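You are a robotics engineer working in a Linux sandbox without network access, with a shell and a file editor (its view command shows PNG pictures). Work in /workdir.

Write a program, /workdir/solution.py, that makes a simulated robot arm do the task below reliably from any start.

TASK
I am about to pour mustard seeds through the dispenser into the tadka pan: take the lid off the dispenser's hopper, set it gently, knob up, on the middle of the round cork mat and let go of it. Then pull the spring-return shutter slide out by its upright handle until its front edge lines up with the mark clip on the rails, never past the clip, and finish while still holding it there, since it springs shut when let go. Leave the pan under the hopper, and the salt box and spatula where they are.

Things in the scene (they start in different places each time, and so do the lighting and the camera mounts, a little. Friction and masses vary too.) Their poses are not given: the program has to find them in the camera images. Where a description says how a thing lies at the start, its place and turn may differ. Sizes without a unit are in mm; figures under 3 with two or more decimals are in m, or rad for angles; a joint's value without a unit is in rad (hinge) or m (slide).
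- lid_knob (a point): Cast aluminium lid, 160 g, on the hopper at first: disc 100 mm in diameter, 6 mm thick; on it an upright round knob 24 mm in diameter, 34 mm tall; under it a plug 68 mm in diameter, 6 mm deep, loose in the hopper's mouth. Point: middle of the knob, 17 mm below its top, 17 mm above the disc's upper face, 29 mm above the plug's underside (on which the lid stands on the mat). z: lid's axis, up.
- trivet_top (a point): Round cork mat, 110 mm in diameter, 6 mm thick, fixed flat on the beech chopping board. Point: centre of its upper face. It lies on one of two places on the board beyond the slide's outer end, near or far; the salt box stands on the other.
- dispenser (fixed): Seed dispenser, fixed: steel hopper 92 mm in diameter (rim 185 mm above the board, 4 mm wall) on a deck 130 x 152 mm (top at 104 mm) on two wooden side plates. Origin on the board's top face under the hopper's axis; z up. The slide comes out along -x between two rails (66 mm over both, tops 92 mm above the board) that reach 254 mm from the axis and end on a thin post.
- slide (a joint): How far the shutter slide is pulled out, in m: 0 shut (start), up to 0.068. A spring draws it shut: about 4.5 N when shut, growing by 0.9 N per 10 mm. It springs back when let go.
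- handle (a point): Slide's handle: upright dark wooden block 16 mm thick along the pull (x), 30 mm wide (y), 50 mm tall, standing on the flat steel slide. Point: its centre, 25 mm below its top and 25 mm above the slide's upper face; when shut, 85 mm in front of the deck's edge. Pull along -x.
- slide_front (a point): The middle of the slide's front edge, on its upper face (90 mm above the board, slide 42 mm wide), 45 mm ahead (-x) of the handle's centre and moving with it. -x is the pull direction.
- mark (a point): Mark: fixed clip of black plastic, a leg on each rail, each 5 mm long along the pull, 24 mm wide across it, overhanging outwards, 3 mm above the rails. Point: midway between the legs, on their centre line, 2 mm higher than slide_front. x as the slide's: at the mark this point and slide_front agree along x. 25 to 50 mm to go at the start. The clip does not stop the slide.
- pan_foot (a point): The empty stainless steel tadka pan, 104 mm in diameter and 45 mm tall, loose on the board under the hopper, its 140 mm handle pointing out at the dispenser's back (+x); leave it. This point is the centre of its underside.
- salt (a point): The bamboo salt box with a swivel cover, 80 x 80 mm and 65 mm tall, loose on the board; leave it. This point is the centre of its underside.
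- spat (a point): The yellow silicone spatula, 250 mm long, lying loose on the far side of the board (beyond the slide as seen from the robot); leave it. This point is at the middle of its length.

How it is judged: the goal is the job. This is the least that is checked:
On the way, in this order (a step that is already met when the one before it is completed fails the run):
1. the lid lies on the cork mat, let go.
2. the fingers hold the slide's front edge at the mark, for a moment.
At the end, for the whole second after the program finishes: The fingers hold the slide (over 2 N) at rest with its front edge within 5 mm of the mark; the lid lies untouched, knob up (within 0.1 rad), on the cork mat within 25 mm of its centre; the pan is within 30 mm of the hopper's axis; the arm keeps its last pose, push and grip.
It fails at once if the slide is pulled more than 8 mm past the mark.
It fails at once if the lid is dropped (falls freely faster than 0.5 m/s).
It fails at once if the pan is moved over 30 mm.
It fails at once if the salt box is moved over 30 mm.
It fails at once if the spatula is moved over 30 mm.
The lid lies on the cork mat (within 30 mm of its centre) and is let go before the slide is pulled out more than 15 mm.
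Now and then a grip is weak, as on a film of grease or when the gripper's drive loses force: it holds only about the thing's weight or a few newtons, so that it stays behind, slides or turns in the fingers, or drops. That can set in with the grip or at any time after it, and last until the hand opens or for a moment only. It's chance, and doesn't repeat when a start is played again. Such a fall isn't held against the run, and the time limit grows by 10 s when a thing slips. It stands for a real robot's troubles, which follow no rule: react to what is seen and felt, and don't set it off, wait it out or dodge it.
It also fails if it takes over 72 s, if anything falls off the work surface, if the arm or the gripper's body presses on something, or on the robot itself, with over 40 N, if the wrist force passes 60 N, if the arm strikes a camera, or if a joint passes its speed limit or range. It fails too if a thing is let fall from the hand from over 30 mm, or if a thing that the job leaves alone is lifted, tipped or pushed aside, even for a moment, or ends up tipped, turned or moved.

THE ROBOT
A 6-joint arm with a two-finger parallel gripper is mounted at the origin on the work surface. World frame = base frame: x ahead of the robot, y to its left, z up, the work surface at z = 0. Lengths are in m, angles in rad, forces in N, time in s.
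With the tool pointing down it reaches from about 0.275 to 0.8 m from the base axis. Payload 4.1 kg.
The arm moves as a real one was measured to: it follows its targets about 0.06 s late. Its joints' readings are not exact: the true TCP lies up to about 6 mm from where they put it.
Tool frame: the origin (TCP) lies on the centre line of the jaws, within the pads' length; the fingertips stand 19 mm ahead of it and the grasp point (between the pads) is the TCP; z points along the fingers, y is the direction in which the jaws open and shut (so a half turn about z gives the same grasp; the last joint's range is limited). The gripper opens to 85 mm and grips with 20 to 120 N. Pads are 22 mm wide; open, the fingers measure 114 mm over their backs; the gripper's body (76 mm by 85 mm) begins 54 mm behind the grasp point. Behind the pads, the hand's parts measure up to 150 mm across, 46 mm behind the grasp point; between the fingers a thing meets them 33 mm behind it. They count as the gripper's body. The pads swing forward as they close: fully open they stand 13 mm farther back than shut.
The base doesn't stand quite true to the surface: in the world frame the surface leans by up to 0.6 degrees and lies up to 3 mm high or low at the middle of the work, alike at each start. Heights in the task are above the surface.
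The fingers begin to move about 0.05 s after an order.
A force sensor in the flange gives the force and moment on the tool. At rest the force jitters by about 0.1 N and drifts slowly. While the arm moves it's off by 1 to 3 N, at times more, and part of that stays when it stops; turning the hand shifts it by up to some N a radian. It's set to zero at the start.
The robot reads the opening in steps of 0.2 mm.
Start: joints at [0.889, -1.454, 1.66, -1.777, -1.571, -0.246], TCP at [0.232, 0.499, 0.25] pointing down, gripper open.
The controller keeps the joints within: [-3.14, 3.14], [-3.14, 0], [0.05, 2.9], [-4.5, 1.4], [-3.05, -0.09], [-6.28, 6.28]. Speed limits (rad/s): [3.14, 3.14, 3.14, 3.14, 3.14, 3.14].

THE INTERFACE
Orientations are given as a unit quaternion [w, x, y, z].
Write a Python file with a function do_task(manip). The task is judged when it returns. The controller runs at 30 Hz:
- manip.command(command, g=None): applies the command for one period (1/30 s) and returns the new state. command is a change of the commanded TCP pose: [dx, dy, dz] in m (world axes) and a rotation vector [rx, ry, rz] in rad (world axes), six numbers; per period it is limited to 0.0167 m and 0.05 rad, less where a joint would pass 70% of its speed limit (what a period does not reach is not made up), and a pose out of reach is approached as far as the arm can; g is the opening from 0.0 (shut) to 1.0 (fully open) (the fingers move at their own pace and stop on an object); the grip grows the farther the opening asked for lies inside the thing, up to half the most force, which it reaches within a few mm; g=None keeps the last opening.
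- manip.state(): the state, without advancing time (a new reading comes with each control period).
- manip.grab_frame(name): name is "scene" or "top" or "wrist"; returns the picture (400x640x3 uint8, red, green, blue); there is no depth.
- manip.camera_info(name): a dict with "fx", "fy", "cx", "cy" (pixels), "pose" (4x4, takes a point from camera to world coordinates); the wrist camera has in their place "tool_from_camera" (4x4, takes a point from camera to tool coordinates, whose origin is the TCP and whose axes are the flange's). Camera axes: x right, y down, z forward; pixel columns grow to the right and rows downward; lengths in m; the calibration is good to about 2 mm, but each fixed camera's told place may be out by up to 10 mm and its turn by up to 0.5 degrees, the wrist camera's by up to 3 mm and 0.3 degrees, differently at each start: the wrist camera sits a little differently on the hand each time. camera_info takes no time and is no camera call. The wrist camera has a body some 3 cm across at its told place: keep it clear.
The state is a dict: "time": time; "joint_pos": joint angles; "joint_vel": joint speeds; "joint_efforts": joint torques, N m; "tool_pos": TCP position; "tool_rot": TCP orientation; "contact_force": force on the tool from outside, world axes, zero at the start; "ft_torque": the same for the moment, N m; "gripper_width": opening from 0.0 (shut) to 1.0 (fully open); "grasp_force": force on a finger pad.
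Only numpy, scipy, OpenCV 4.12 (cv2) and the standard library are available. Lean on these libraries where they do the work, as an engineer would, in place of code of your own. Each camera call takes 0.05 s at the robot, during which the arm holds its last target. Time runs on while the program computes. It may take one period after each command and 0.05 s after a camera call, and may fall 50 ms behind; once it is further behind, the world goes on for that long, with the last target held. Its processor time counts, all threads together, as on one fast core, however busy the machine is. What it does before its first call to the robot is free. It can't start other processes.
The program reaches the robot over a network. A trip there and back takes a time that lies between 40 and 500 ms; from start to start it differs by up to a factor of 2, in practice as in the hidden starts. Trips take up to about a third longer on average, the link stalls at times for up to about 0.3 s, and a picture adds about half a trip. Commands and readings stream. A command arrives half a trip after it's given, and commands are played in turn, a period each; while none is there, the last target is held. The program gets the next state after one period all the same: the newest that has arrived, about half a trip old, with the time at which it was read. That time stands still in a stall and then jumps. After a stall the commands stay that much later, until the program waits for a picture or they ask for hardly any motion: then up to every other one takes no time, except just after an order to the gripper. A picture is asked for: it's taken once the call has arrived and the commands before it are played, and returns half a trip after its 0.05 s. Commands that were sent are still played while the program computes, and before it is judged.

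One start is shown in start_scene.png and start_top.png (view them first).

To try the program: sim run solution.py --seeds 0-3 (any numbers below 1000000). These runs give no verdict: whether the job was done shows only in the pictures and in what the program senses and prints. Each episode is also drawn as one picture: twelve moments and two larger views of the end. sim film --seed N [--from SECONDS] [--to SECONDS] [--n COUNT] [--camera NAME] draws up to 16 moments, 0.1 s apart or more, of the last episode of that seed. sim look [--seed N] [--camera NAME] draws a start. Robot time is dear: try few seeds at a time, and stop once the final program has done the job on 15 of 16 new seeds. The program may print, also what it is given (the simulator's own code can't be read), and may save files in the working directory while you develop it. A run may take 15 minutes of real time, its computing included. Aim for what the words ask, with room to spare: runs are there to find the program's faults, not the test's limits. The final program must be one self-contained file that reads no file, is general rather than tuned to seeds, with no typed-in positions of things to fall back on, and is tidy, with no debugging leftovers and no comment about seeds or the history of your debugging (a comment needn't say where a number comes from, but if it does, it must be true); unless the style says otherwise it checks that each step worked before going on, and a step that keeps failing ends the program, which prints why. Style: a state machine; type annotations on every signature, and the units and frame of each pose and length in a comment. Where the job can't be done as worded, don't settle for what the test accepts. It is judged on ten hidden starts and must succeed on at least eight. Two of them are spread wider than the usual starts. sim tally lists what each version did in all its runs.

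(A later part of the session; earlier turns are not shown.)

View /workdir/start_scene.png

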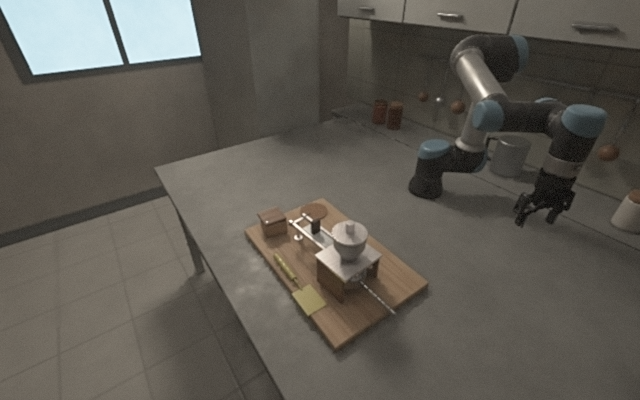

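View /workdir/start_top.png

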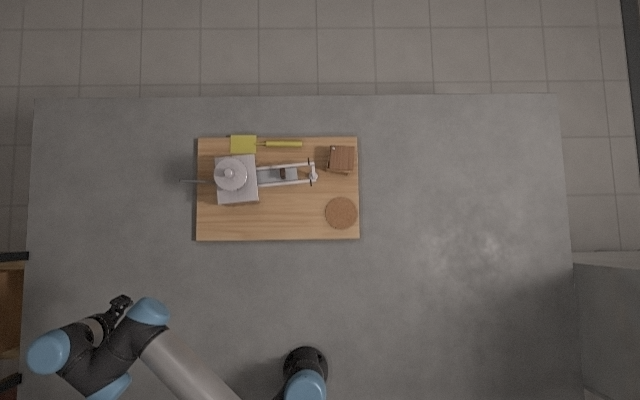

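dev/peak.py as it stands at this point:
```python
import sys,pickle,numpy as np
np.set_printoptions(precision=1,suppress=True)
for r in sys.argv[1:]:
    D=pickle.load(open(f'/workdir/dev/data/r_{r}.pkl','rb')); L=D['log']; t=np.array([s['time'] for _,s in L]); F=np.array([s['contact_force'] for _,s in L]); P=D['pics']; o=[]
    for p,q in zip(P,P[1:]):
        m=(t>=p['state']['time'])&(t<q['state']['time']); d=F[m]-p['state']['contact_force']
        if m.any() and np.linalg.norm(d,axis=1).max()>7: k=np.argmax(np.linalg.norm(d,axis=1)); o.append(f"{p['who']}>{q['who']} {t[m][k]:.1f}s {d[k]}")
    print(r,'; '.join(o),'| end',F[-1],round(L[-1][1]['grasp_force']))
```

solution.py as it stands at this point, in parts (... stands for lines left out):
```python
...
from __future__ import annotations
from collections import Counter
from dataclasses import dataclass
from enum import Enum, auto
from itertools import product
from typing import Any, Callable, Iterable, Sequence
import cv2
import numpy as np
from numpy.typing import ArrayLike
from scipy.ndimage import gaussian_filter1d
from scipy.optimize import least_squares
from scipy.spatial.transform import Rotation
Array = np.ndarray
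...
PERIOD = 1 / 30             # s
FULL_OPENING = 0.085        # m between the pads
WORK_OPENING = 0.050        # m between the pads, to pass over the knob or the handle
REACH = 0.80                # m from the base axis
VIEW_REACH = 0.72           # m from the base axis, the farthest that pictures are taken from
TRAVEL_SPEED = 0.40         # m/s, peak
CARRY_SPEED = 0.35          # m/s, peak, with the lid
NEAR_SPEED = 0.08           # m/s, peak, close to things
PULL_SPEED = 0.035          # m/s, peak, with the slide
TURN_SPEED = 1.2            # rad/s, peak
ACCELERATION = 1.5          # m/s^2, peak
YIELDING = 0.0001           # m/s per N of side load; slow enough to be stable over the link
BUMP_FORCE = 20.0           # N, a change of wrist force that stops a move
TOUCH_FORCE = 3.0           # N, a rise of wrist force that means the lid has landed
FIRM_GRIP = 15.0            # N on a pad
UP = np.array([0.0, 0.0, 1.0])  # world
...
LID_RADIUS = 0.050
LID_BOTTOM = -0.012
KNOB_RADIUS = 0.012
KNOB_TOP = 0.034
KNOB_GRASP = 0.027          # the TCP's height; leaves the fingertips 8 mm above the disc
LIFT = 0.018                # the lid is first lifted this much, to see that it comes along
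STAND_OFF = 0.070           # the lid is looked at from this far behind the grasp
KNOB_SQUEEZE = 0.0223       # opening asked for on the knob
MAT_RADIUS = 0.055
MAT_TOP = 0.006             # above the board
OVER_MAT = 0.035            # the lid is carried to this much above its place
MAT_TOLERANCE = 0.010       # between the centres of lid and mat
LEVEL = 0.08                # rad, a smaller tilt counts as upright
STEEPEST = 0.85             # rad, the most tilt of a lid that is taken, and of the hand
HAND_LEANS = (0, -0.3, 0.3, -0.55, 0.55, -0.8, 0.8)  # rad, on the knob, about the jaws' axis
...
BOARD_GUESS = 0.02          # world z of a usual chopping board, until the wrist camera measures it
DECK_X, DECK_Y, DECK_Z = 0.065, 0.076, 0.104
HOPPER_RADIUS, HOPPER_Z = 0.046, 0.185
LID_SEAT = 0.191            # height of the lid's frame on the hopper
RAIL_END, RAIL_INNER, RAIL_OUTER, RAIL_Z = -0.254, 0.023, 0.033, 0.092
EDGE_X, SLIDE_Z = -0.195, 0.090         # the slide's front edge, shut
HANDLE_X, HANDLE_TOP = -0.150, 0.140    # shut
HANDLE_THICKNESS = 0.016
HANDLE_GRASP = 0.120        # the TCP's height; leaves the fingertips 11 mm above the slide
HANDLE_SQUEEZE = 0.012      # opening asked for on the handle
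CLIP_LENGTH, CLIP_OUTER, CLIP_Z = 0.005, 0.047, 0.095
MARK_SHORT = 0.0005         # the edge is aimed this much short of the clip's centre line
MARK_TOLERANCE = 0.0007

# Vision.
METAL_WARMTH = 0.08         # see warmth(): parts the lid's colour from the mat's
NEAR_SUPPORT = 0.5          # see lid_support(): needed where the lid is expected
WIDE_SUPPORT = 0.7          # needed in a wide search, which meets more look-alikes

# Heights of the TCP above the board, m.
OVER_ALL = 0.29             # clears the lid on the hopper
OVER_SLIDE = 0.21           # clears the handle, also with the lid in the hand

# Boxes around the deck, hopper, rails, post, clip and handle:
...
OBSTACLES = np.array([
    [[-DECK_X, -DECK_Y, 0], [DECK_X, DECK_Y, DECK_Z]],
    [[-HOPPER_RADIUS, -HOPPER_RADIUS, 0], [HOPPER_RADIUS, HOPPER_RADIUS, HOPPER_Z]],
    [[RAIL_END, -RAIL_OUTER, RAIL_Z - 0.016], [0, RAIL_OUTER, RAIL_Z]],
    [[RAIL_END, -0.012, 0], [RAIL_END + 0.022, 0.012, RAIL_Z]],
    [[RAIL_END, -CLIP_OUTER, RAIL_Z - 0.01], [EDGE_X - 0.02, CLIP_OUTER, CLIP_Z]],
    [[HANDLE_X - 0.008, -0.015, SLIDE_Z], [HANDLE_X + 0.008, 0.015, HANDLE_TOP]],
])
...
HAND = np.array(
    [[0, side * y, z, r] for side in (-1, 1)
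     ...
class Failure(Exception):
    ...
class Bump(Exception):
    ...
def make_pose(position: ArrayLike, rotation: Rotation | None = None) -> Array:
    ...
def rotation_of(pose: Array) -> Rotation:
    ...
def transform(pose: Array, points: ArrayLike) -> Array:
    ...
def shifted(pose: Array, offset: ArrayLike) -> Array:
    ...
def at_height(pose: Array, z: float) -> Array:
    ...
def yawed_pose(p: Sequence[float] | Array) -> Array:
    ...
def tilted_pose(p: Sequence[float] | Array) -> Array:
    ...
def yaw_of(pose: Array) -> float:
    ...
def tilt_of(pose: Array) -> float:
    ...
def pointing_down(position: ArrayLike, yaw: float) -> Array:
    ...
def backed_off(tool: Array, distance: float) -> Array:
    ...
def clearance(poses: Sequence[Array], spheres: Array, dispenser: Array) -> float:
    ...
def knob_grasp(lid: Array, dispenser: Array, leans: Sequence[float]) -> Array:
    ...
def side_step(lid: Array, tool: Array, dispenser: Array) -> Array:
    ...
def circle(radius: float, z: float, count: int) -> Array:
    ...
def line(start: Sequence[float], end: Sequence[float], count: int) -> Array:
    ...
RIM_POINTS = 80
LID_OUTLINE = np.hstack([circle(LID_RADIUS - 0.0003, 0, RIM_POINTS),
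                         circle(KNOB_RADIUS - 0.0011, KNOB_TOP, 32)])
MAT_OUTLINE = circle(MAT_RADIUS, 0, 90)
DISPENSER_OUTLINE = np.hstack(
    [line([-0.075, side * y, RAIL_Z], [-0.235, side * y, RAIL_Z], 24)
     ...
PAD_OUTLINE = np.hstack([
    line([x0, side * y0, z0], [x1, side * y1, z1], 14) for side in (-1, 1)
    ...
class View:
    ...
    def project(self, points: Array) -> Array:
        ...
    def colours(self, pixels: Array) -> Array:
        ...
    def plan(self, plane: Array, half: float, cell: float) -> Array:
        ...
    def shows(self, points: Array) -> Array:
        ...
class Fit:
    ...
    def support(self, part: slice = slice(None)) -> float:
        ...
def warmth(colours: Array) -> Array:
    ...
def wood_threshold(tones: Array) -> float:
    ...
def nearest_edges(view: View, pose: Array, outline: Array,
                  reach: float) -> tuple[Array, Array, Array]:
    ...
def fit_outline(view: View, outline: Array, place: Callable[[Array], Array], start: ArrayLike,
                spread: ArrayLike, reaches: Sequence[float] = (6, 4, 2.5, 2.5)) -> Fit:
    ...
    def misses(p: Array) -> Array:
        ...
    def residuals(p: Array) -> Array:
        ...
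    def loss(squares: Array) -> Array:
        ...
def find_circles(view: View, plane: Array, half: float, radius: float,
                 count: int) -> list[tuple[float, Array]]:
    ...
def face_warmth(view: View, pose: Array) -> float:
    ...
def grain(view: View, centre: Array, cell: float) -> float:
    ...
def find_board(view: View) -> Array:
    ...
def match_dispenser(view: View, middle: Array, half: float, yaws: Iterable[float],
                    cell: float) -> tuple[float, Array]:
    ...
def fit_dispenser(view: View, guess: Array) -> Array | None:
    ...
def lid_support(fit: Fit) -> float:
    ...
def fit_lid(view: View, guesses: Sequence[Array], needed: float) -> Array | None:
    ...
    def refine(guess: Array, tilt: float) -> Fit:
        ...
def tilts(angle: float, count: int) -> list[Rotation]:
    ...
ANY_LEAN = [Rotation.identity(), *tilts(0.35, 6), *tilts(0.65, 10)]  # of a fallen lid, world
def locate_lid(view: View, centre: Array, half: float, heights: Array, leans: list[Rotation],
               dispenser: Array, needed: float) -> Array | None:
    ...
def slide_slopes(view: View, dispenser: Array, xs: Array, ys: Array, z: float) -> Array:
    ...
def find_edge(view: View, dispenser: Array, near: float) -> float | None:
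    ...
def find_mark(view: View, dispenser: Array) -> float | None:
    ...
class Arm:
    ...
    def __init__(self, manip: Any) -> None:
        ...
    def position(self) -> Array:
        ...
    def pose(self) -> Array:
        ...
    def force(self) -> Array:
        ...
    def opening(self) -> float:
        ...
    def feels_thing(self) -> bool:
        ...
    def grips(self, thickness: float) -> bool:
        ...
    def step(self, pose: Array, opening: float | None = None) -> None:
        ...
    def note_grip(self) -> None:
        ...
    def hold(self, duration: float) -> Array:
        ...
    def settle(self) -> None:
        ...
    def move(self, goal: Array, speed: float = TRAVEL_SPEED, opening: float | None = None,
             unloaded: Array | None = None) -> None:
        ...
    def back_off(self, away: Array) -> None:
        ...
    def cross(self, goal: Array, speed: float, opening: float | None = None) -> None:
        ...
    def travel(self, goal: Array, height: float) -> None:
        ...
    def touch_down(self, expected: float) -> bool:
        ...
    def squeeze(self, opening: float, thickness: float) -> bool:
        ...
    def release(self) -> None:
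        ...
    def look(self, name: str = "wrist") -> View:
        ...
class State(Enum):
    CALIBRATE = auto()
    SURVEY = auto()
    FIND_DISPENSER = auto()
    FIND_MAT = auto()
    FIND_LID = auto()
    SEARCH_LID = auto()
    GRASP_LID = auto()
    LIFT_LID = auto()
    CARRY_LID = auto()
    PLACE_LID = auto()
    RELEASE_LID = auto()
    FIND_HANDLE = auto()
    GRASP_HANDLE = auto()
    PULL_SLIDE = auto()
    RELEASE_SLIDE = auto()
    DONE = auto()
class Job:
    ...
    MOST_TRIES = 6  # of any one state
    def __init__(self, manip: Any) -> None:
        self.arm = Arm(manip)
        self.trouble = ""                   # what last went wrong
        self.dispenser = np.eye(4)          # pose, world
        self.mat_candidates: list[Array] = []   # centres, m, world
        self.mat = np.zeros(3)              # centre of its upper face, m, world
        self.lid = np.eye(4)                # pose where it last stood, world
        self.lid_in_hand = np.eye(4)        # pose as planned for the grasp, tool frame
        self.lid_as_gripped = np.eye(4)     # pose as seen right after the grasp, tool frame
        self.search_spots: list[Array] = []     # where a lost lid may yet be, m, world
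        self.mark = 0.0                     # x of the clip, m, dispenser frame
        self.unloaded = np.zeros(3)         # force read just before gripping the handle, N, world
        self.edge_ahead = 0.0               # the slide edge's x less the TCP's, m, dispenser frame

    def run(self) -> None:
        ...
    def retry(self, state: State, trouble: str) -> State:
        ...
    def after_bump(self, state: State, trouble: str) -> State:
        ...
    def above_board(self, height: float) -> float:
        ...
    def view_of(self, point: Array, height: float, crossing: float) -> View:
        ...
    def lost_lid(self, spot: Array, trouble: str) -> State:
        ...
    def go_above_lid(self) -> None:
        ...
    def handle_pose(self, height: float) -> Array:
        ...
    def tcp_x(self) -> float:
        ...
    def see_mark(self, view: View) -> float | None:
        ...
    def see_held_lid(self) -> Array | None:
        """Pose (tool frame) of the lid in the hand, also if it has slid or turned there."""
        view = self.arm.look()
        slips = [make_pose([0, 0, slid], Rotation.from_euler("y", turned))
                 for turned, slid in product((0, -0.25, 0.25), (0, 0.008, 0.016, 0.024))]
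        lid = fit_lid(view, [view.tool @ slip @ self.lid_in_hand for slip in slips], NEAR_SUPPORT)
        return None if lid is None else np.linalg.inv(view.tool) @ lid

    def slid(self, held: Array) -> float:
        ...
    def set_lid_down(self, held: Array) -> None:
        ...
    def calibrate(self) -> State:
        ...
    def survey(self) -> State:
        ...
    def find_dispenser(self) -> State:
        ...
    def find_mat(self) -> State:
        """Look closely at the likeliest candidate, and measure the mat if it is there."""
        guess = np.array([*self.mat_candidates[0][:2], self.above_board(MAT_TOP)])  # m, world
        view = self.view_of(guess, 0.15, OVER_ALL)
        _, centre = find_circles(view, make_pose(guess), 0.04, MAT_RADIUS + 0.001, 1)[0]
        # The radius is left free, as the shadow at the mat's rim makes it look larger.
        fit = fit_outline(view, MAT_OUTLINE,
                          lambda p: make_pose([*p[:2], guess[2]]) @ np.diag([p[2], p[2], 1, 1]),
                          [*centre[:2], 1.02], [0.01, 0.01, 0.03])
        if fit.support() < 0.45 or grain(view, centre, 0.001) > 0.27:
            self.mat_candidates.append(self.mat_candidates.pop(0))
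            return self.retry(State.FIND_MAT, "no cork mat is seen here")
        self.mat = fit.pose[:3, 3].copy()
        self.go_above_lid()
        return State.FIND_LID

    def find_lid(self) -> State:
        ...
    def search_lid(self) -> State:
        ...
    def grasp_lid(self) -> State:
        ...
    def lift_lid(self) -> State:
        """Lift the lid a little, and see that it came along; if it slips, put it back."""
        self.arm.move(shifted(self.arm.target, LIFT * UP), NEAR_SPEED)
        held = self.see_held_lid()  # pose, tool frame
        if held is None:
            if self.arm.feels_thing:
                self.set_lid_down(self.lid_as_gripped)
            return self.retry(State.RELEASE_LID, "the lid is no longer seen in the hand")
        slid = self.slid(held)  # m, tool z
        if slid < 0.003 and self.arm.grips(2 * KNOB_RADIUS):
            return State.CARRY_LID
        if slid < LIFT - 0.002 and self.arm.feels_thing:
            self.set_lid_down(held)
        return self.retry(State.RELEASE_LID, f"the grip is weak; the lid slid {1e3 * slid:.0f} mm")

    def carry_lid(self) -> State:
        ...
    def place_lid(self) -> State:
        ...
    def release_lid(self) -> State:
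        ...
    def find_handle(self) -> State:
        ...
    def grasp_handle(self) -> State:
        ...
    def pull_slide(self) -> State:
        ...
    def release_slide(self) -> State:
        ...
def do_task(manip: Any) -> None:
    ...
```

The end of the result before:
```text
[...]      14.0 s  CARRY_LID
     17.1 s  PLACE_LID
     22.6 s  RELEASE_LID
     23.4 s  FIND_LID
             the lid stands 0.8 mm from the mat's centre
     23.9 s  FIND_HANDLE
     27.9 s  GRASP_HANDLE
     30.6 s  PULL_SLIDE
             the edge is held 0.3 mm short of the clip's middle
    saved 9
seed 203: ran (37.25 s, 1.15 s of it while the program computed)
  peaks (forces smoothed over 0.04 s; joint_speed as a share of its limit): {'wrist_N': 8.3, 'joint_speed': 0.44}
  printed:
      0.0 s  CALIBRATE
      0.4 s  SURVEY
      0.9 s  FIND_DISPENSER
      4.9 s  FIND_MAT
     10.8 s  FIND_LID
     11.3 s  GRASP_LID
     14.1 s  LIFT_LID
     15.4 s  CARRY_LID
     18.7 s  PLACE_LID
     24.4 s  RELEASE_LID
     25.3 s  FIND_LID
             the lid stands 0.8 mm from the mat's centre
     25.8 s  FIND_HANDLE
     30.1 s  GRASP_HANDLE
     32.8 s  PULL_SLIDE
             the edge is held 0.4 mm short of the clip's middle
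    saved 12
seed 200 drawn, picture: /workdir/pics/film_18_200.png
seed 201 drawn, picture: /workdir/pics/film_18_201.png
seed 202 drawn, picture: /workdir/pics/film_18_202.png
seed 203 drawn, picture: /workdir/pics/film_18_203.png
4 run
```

```bash
cd /workdir; python3 dev/replay.py 9 10 11 12; python3 dev/peak.py 9 10 11 12; cat > dev/fin.py <<'E'
import sys,pickle; sys.path.insert(0,'/workdir')
from solution import *
out=[]
for r in sys.argv[1:]:
    P=pickle.load(open(f'/workdir/dev/data/r_{r}.pkl','rb'))['pics']; p=[p for p in P if p['who']=='find_lid'][-1]; j=P[-1]['job']
    v=View(p['image'].astype(np.float32),p['K'],p['camera']); c=j['lid'][:3,3]-.015*UP
    im=np.uint8(v.plan(make_pose(c),.075,.00065))[...,::-1].copy(); h=len(im)//2
    # the mat's rim as it would look if it were concentric with the lid
    cv2.circle(im,(h,h),round(.055/.00065),(0,0,255),1,cv2.LINE_AA); out.append(im)
im=np.vstack([np.hstack(out[i:i+4]) for i in range(0,len(out),4)])
cv2.imwrite('/workdir/dev/z2.png',cv2.resize(im,None,fx=2,fy=2))
E
python3 dev/fin.py 9 10 11 12; python3 dev/end.py 9 10 11 12
```

View /workdir/dev/z2.png

View /workdir/dev/z.png

View /workdir/pics/film_18_203.png

```text
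== run 9
calibrate [-4.2  0.3  2. ] 0.68
find_mat 0.6 0.93 1.013 [-1.9  5.8  0. ]
find_lid (array([ 0.5, -1.8, -1.3]), 0.0, (0.86, 0.84, 0.85, 1))
grasp_lid (array([ 2.3, -1. , 22.4]), 0.0, (0.73, 0.73, 0.73, 13))
lift_lid (array([ 0.3, -0.9, 24.6]), 0.014, (0.82, 0.7, 0.78, 13))
place_lid (array([ 1.2, -0.8, 24.3]), 0.0, (0.76, 0.65, 0.72, 13))
find_lid (array([-0.2,  0.7,  4.9]), 0.0, (1.0, 0.78, 0.92, 1))
find_handle [ 0.3 -0.9  1.6] 0.87 -194.6 -242.6
pull_slide gap 4.03 seen edge gap 3.93 mark shift 0.4
pull_slide gap 0.33 seen edge gap -0.17 mark shift 0.6
== run 10
calibrate [-2.3  1.3  2.3] 0.71
find_mat 0.78 0.84 1.028 [-0.5 -0.7  0. ]
find_lid (array([2.3, 0.7, 0.8]), 0.0, (0.81, 0.81, 0.81, 1))
grasp_lid (array([-0.4, -0.6, 27. ]), 0.0, (0.58, 0.91, 0.67, 13))
lift_lid (array([-0.4, -0.6, 26.8]), 0.0, (0.55, 0.91, 0.65, 13))
place_lid (array([-0.4, -0.6, 27.1]), 0.0, (0.66, 0.83, 0.71, 13))
find_lid (array([0.2, 1.2, 3.9]), 0.0, (1.0, 0.78, 0.92, 1))
find_handle [ 1.9 -0.3  2.6] 0.79 -194.8 -222.8
pull_slide gap 4.06 seen edge gap 2.66 mark shift 0.1
pull_slide gap 0.52 seen edge gap -0.78 mark shift 0.1
== run 11
calibrate [-0.   0.2 -0.6] 0.65
find_mat 0.71 0.57 1.027 [7.2 9.  0. ]
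find_lid (array([ 1.6, -2.8, -0.9]), 0.0, (0.93, 0.78, 0.88, 1))
grasp_lid (array([-0.1, -0.3, 25.3]), 0.0, (0.87, 0.5, 0.72, 13))
lift_lid (array([ 0.1, -0.2, 25. ]), 0.0, (0.84, 0.5, 0.71, 13))
place_lid (array([ 0.6, -0.1, 25.2]), 0.019, (0.77, 0.62, 0.72, 13))
find_lid (array([-0.1,  0.6,  3.7]), 0.0, (1.0, 0.56, 0.83, 1))
find_handle [-0.4 -0.9  0. ] 0.77 -193.6 -228.2
pull_slide gap 4.37 seen edge gap 4.47 mark shift -0.1
pull_slide gap 0.43 seen edge gap 0.53 mark shift 0.0
== run 12
calibrate [-1.8  1.2  2. ] 0.63
find_mat 0.69 0.66 1.043 [ -5.3 -10.5   0. ]
find_lid (array([ 2.9, -3.5, -2.2]), 0.01, (0.8, 0.78, 0.79, 15))
grasp_lid (array([ 1.1,  0.3, 23.1]), 0.0, (0.62, 0.57, 0.6, 13))
lift_lid (array([ 1.7,  0.6, 22.6]), 0.0, (0.72, 0.54, 0.66, 13))
place_lid (array([ 0.9, -0.1, 24.1]), 0.0, (0.75, 0.39, 0.61, 13))
find_lid (array([-0.3,  0.7,  5.3]), 0.0, (1.0, 0.75, 0.91, 1))
find_handle [-0.9 -1.8  0.8] 0.84 -193.8 -228.2
pull_slide gap 4.33 seen edge gap 4.33 mark shift 0.0
pull_slide gap 0.39 seen edge gap 0.39 mark shift 0.1
9 find_mat>find_lid 9.2s [-2.2  7.5  0.2]; place_lid>find_lid 22.6s [-4.   1.9 10.9]; find_handle>grasp_handle 30.0s [-3.9  4.3  5.1] | end [-0.9  8.3  0.7] 61
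10 find_dispenser>find_mat 5.4s [ 2.9 -8.3 -0.4]; lift_lid>place_lid 16.0s [-3.1  8.8 -0.1]; place_lid>find_lid 24.3s [-2.3  0.9  9.2]; find_handle>grasp_handle 32.0s [-1.   5.1  7.1] | end [2.6 6.5 2.1] 61
11 lift_lid>place_lid 17.7s [ 0.9 -0.9  8.1]; place_lid>find_lid 23.5s [-3.1  2.9 11.9]; find_handle>grasp_handle 31.5s [1.  6.  3.5] | end [1.1 8.2 1.3] 61
12 lift_lid>place_lid 17.0s [-1.1  7.9 -0.1]; find_handle>grasp_handle 32.2s [-1.5  5.5  4.5] | end [-1.9 10.3  2.2] 61
```

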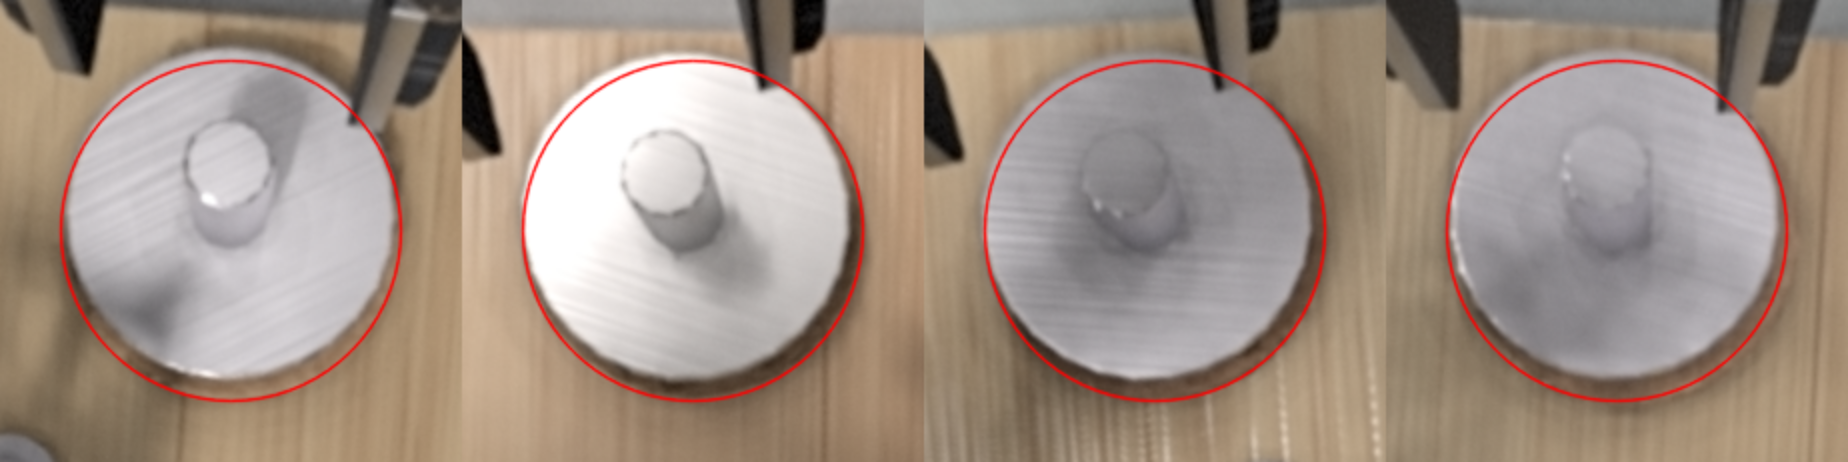

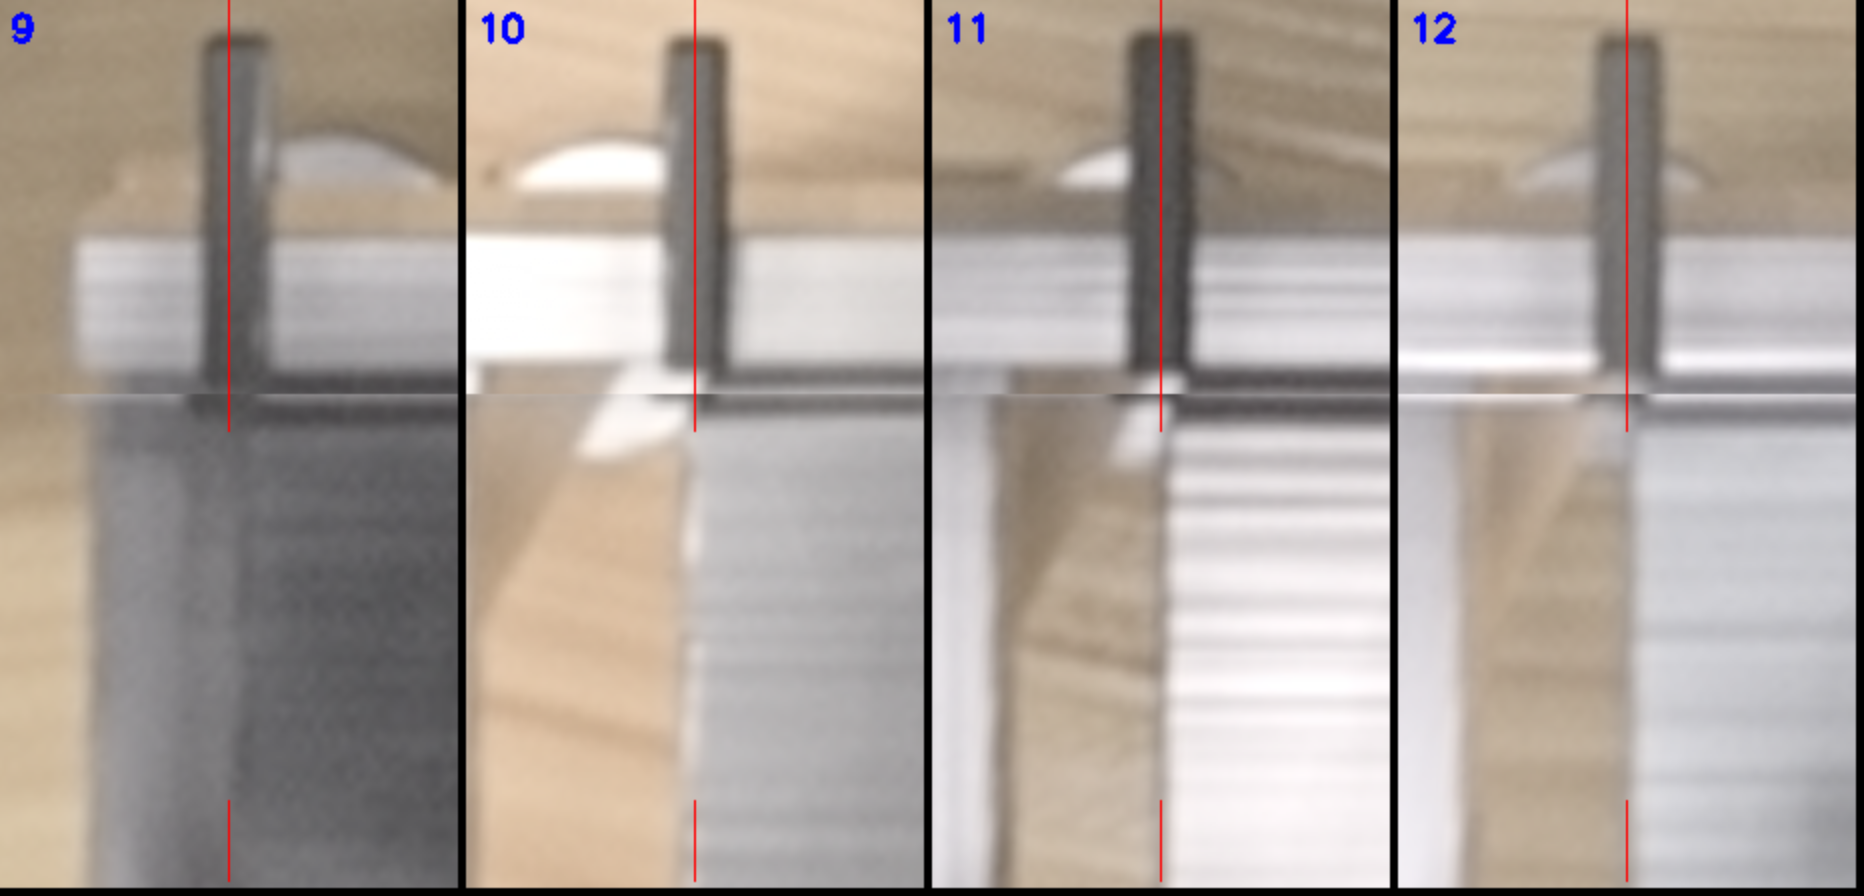

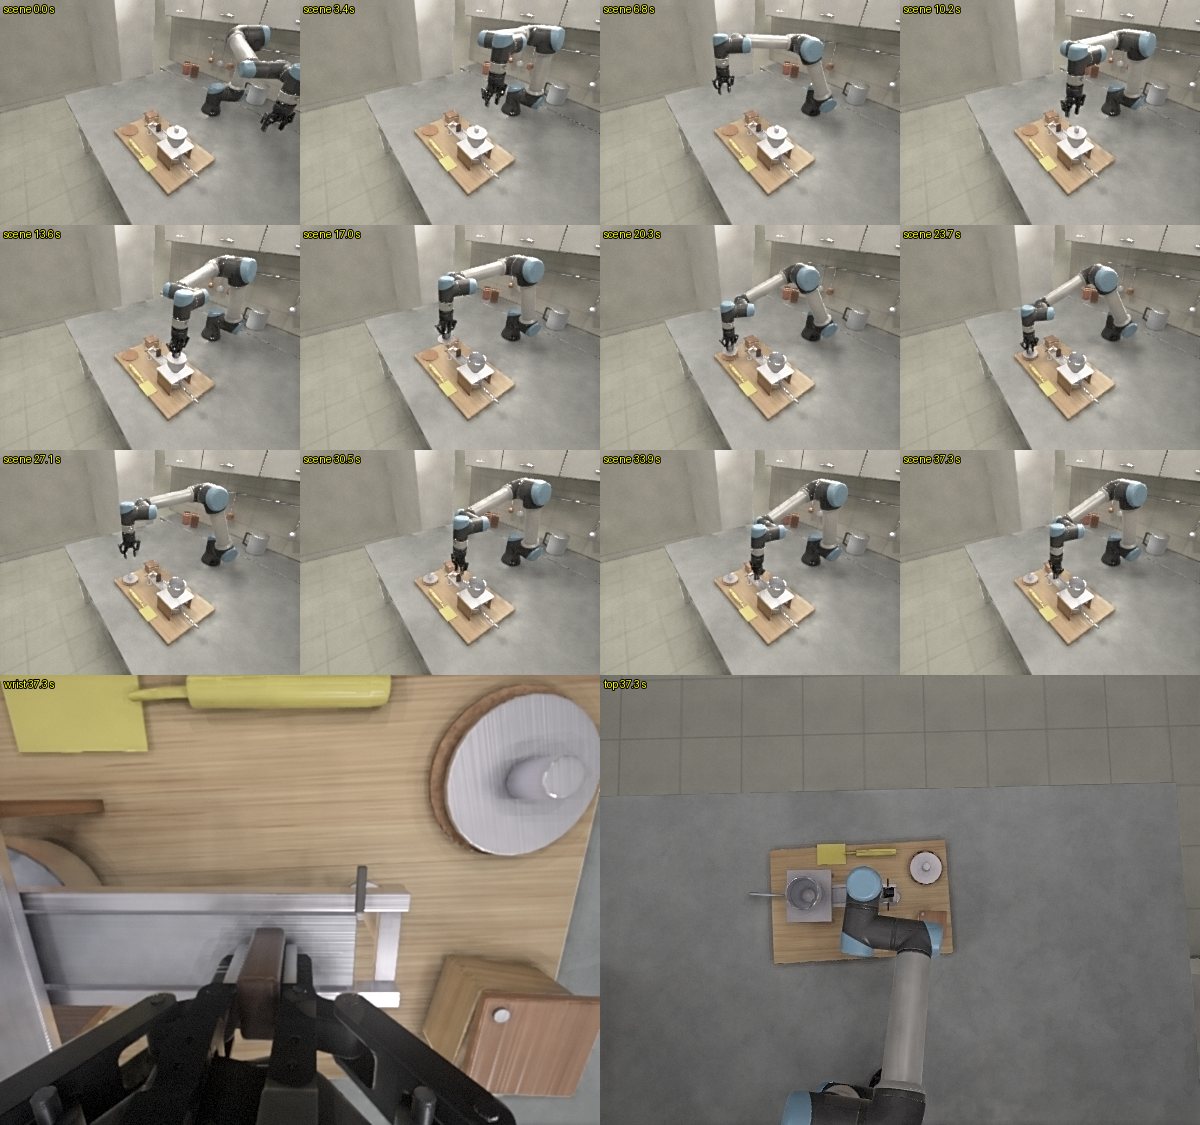

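```bash
cd /workdir; python3 - <<'E'
exec(open('/workdir/dev/ed.py').read())
rep("MARK_SHORT = 0.0005 ","MARK_SHORT = 0.001  ")
rep('''NEAR_SUPPORT = 0.5          # see lid_support(): needed where the lid is expected
''','''HELD_SUPPORT = 0.4          # see lid_support(): needed of a lid that is also felt in the hand
NEAR_SUPPORT = 0.5          # needed where the lid is expected
''')
rep("for slip in slips], NEAR_SUPPORT)","for slip in slips], HELD_SUPPORT)")
rep("fit.support() < 0.45 or grain","fit.support() < 0.35 or grain")
rep('''        if slid < 0.003 and self.arm.grips(2 * KNOB_RADIUS):
            return State.CARRY_LID
''','''        if slid < self.slip_allowed and self.arm.grips(2 * KNOB_RADIUS):
            return State.CARRY_LID
        self.slip_allowed += 0.002  # a small slip that shows every time is the camera's error
''')
rep('''        self.search_spots: list''','''        self.slip_allowed = 0.003           # on lifting the lid, m, tool z
        self.search_spots: list''')
save()
E
cat > dev/marg.py <<'E'
import sys,pickle; sys.path.insert(0,'/workdir')
from solution import *
def es(v,T,near):
    xs=near+np.arange(-.004,.004,.0001); return np.linalg.norm(slide_slopes(v,T,xs,np.arange(-.017,.005,.001),SLIDE_Z).mean(0),axis=1).max()
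def ms(v,T):
    xs=np.arange(RAIL_END-.002,EDGE_X-.012,.0001); ys=-np.r_[np.arange(.025,.032,.001),np.arange(.036,.046,.001)]
    s=slide_slopes(v,T,xs,ys,CLIP_Z).mean(2); st=np.sqrt(np.maximum(-s[:,:-50],0)*np.maximum(s[:,50:],0)).mean(0); k=st.argmax(); return st[k],st[abs(np.arange(len(st))-k)>25].max()
for r in sys.argv[1:]:
    P=pickle.load(open(f'/workdir/dev/data/r_{r}.pkl','rb'))['pics']; J=P[-1]['job']; T=J['dispenser']; o=[]
    for p in P:
        v=View(p['image'].astype(np.float32),p['K'],p['camera'],p['tool'],p['opening']); w=p['who']
        if w=='find_mat': o.append(f"grain {grain(v,J['mat'],.001):.2f}")
        if w=='find_dispenser':
            f=fit_outline(v,DISPENSER_OUTLINE,yawed_pose,[*T[:3,3],yaw_of(T)],[.01,.01,.001,.05]); o.append(f"disp {f.support():.2f}")
        if w=='find_handle': o.append(f"edge {es(v,T,EDGE_X):.2f}")
        if w=='grasp_handle': o.append(f"edge {es(v,T,EDGE_X-.003):.2f}")
        if w in('find_handle','grasp_handle','pull_slide'): o.append("mark %.2f/%.2f"%ms(v,T))
    print(r,' '.join(o))
E
python3 dev/marg.py 0 1 2 6 7 8 9 10 11 12
```

```text
0 disp 0.78 grain 0.07 edge 0.77 mark 1.43/0.04 edge 2.00 mark 1.75/0.13 mark 1.56/0.08 mark 1.47/0.06
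1 disp 0.84 grain 0.10 edge 1.43 mark 1.45/0.03 edge 2.39 mark 2.28/0.11 mark 1.81/0.07 mark 1.69/0.07
2 disp 0.82 grain 0.05 edge 0.84 mark 1.49/0.04 edge 0.96 mark 1.50/0.10 mark 1.46/0.05 mark 1.43/0.05
6 disp 0.94 grain 0.04 grain 0.02 edge 1.65 mark 1.95/0.07 edge 2.22 mark 2.51/0.16 mark 2.32/0.21 mark 2.30/0.21
7 disp 0.81 grain 0.03 edge 0.85 mark 1.50/0.03 edge 1.00 mark 1.52/0.13 mark 1.40/0.05 edge 0.88 mark 1.46/0.03 edge 0.95 mark 1.53/0.12 mark 1.50/0.06 mark 1.43/0.03
8 disp 0.78 grain 0.13 edge 2.47 mark 2.00/0.05 edge 2.65 mark 2.41/0.11 mark 2.18/0.15 edge 2.56 mark 2.01/0.07 edge 2.64 mark 2.35/0.11 mark 2.27/0.11 mark 2.19/0.15
9 disp 0.85 grain 0.09 edge 2.42 mark 1.44/0.03 edge 3.92 mark 1.61/0.05 mark 1.37/0.06 mark 1.30/0.06
10 disp 0.80 grain 0.02 edge 1.20 mark 1.97/0.14 edge 0.61 mark 2.17/0.08 mark 2.41/0.12 mark 2.44/0.07
11 disp 0.85 grain 0.01 edge 2.11 mark 2.20/0.05 edge 3.77 mark 3.04/0.23 mark 2.69/0.21 mark 2.60/0.18
12 disp 0.81 grain 0.07 edge 1.45 mark 1.76/0.03 edge 2.24 mark 2.19/0.19 mark 2.02/0.06 mark 1.96/0.07
```

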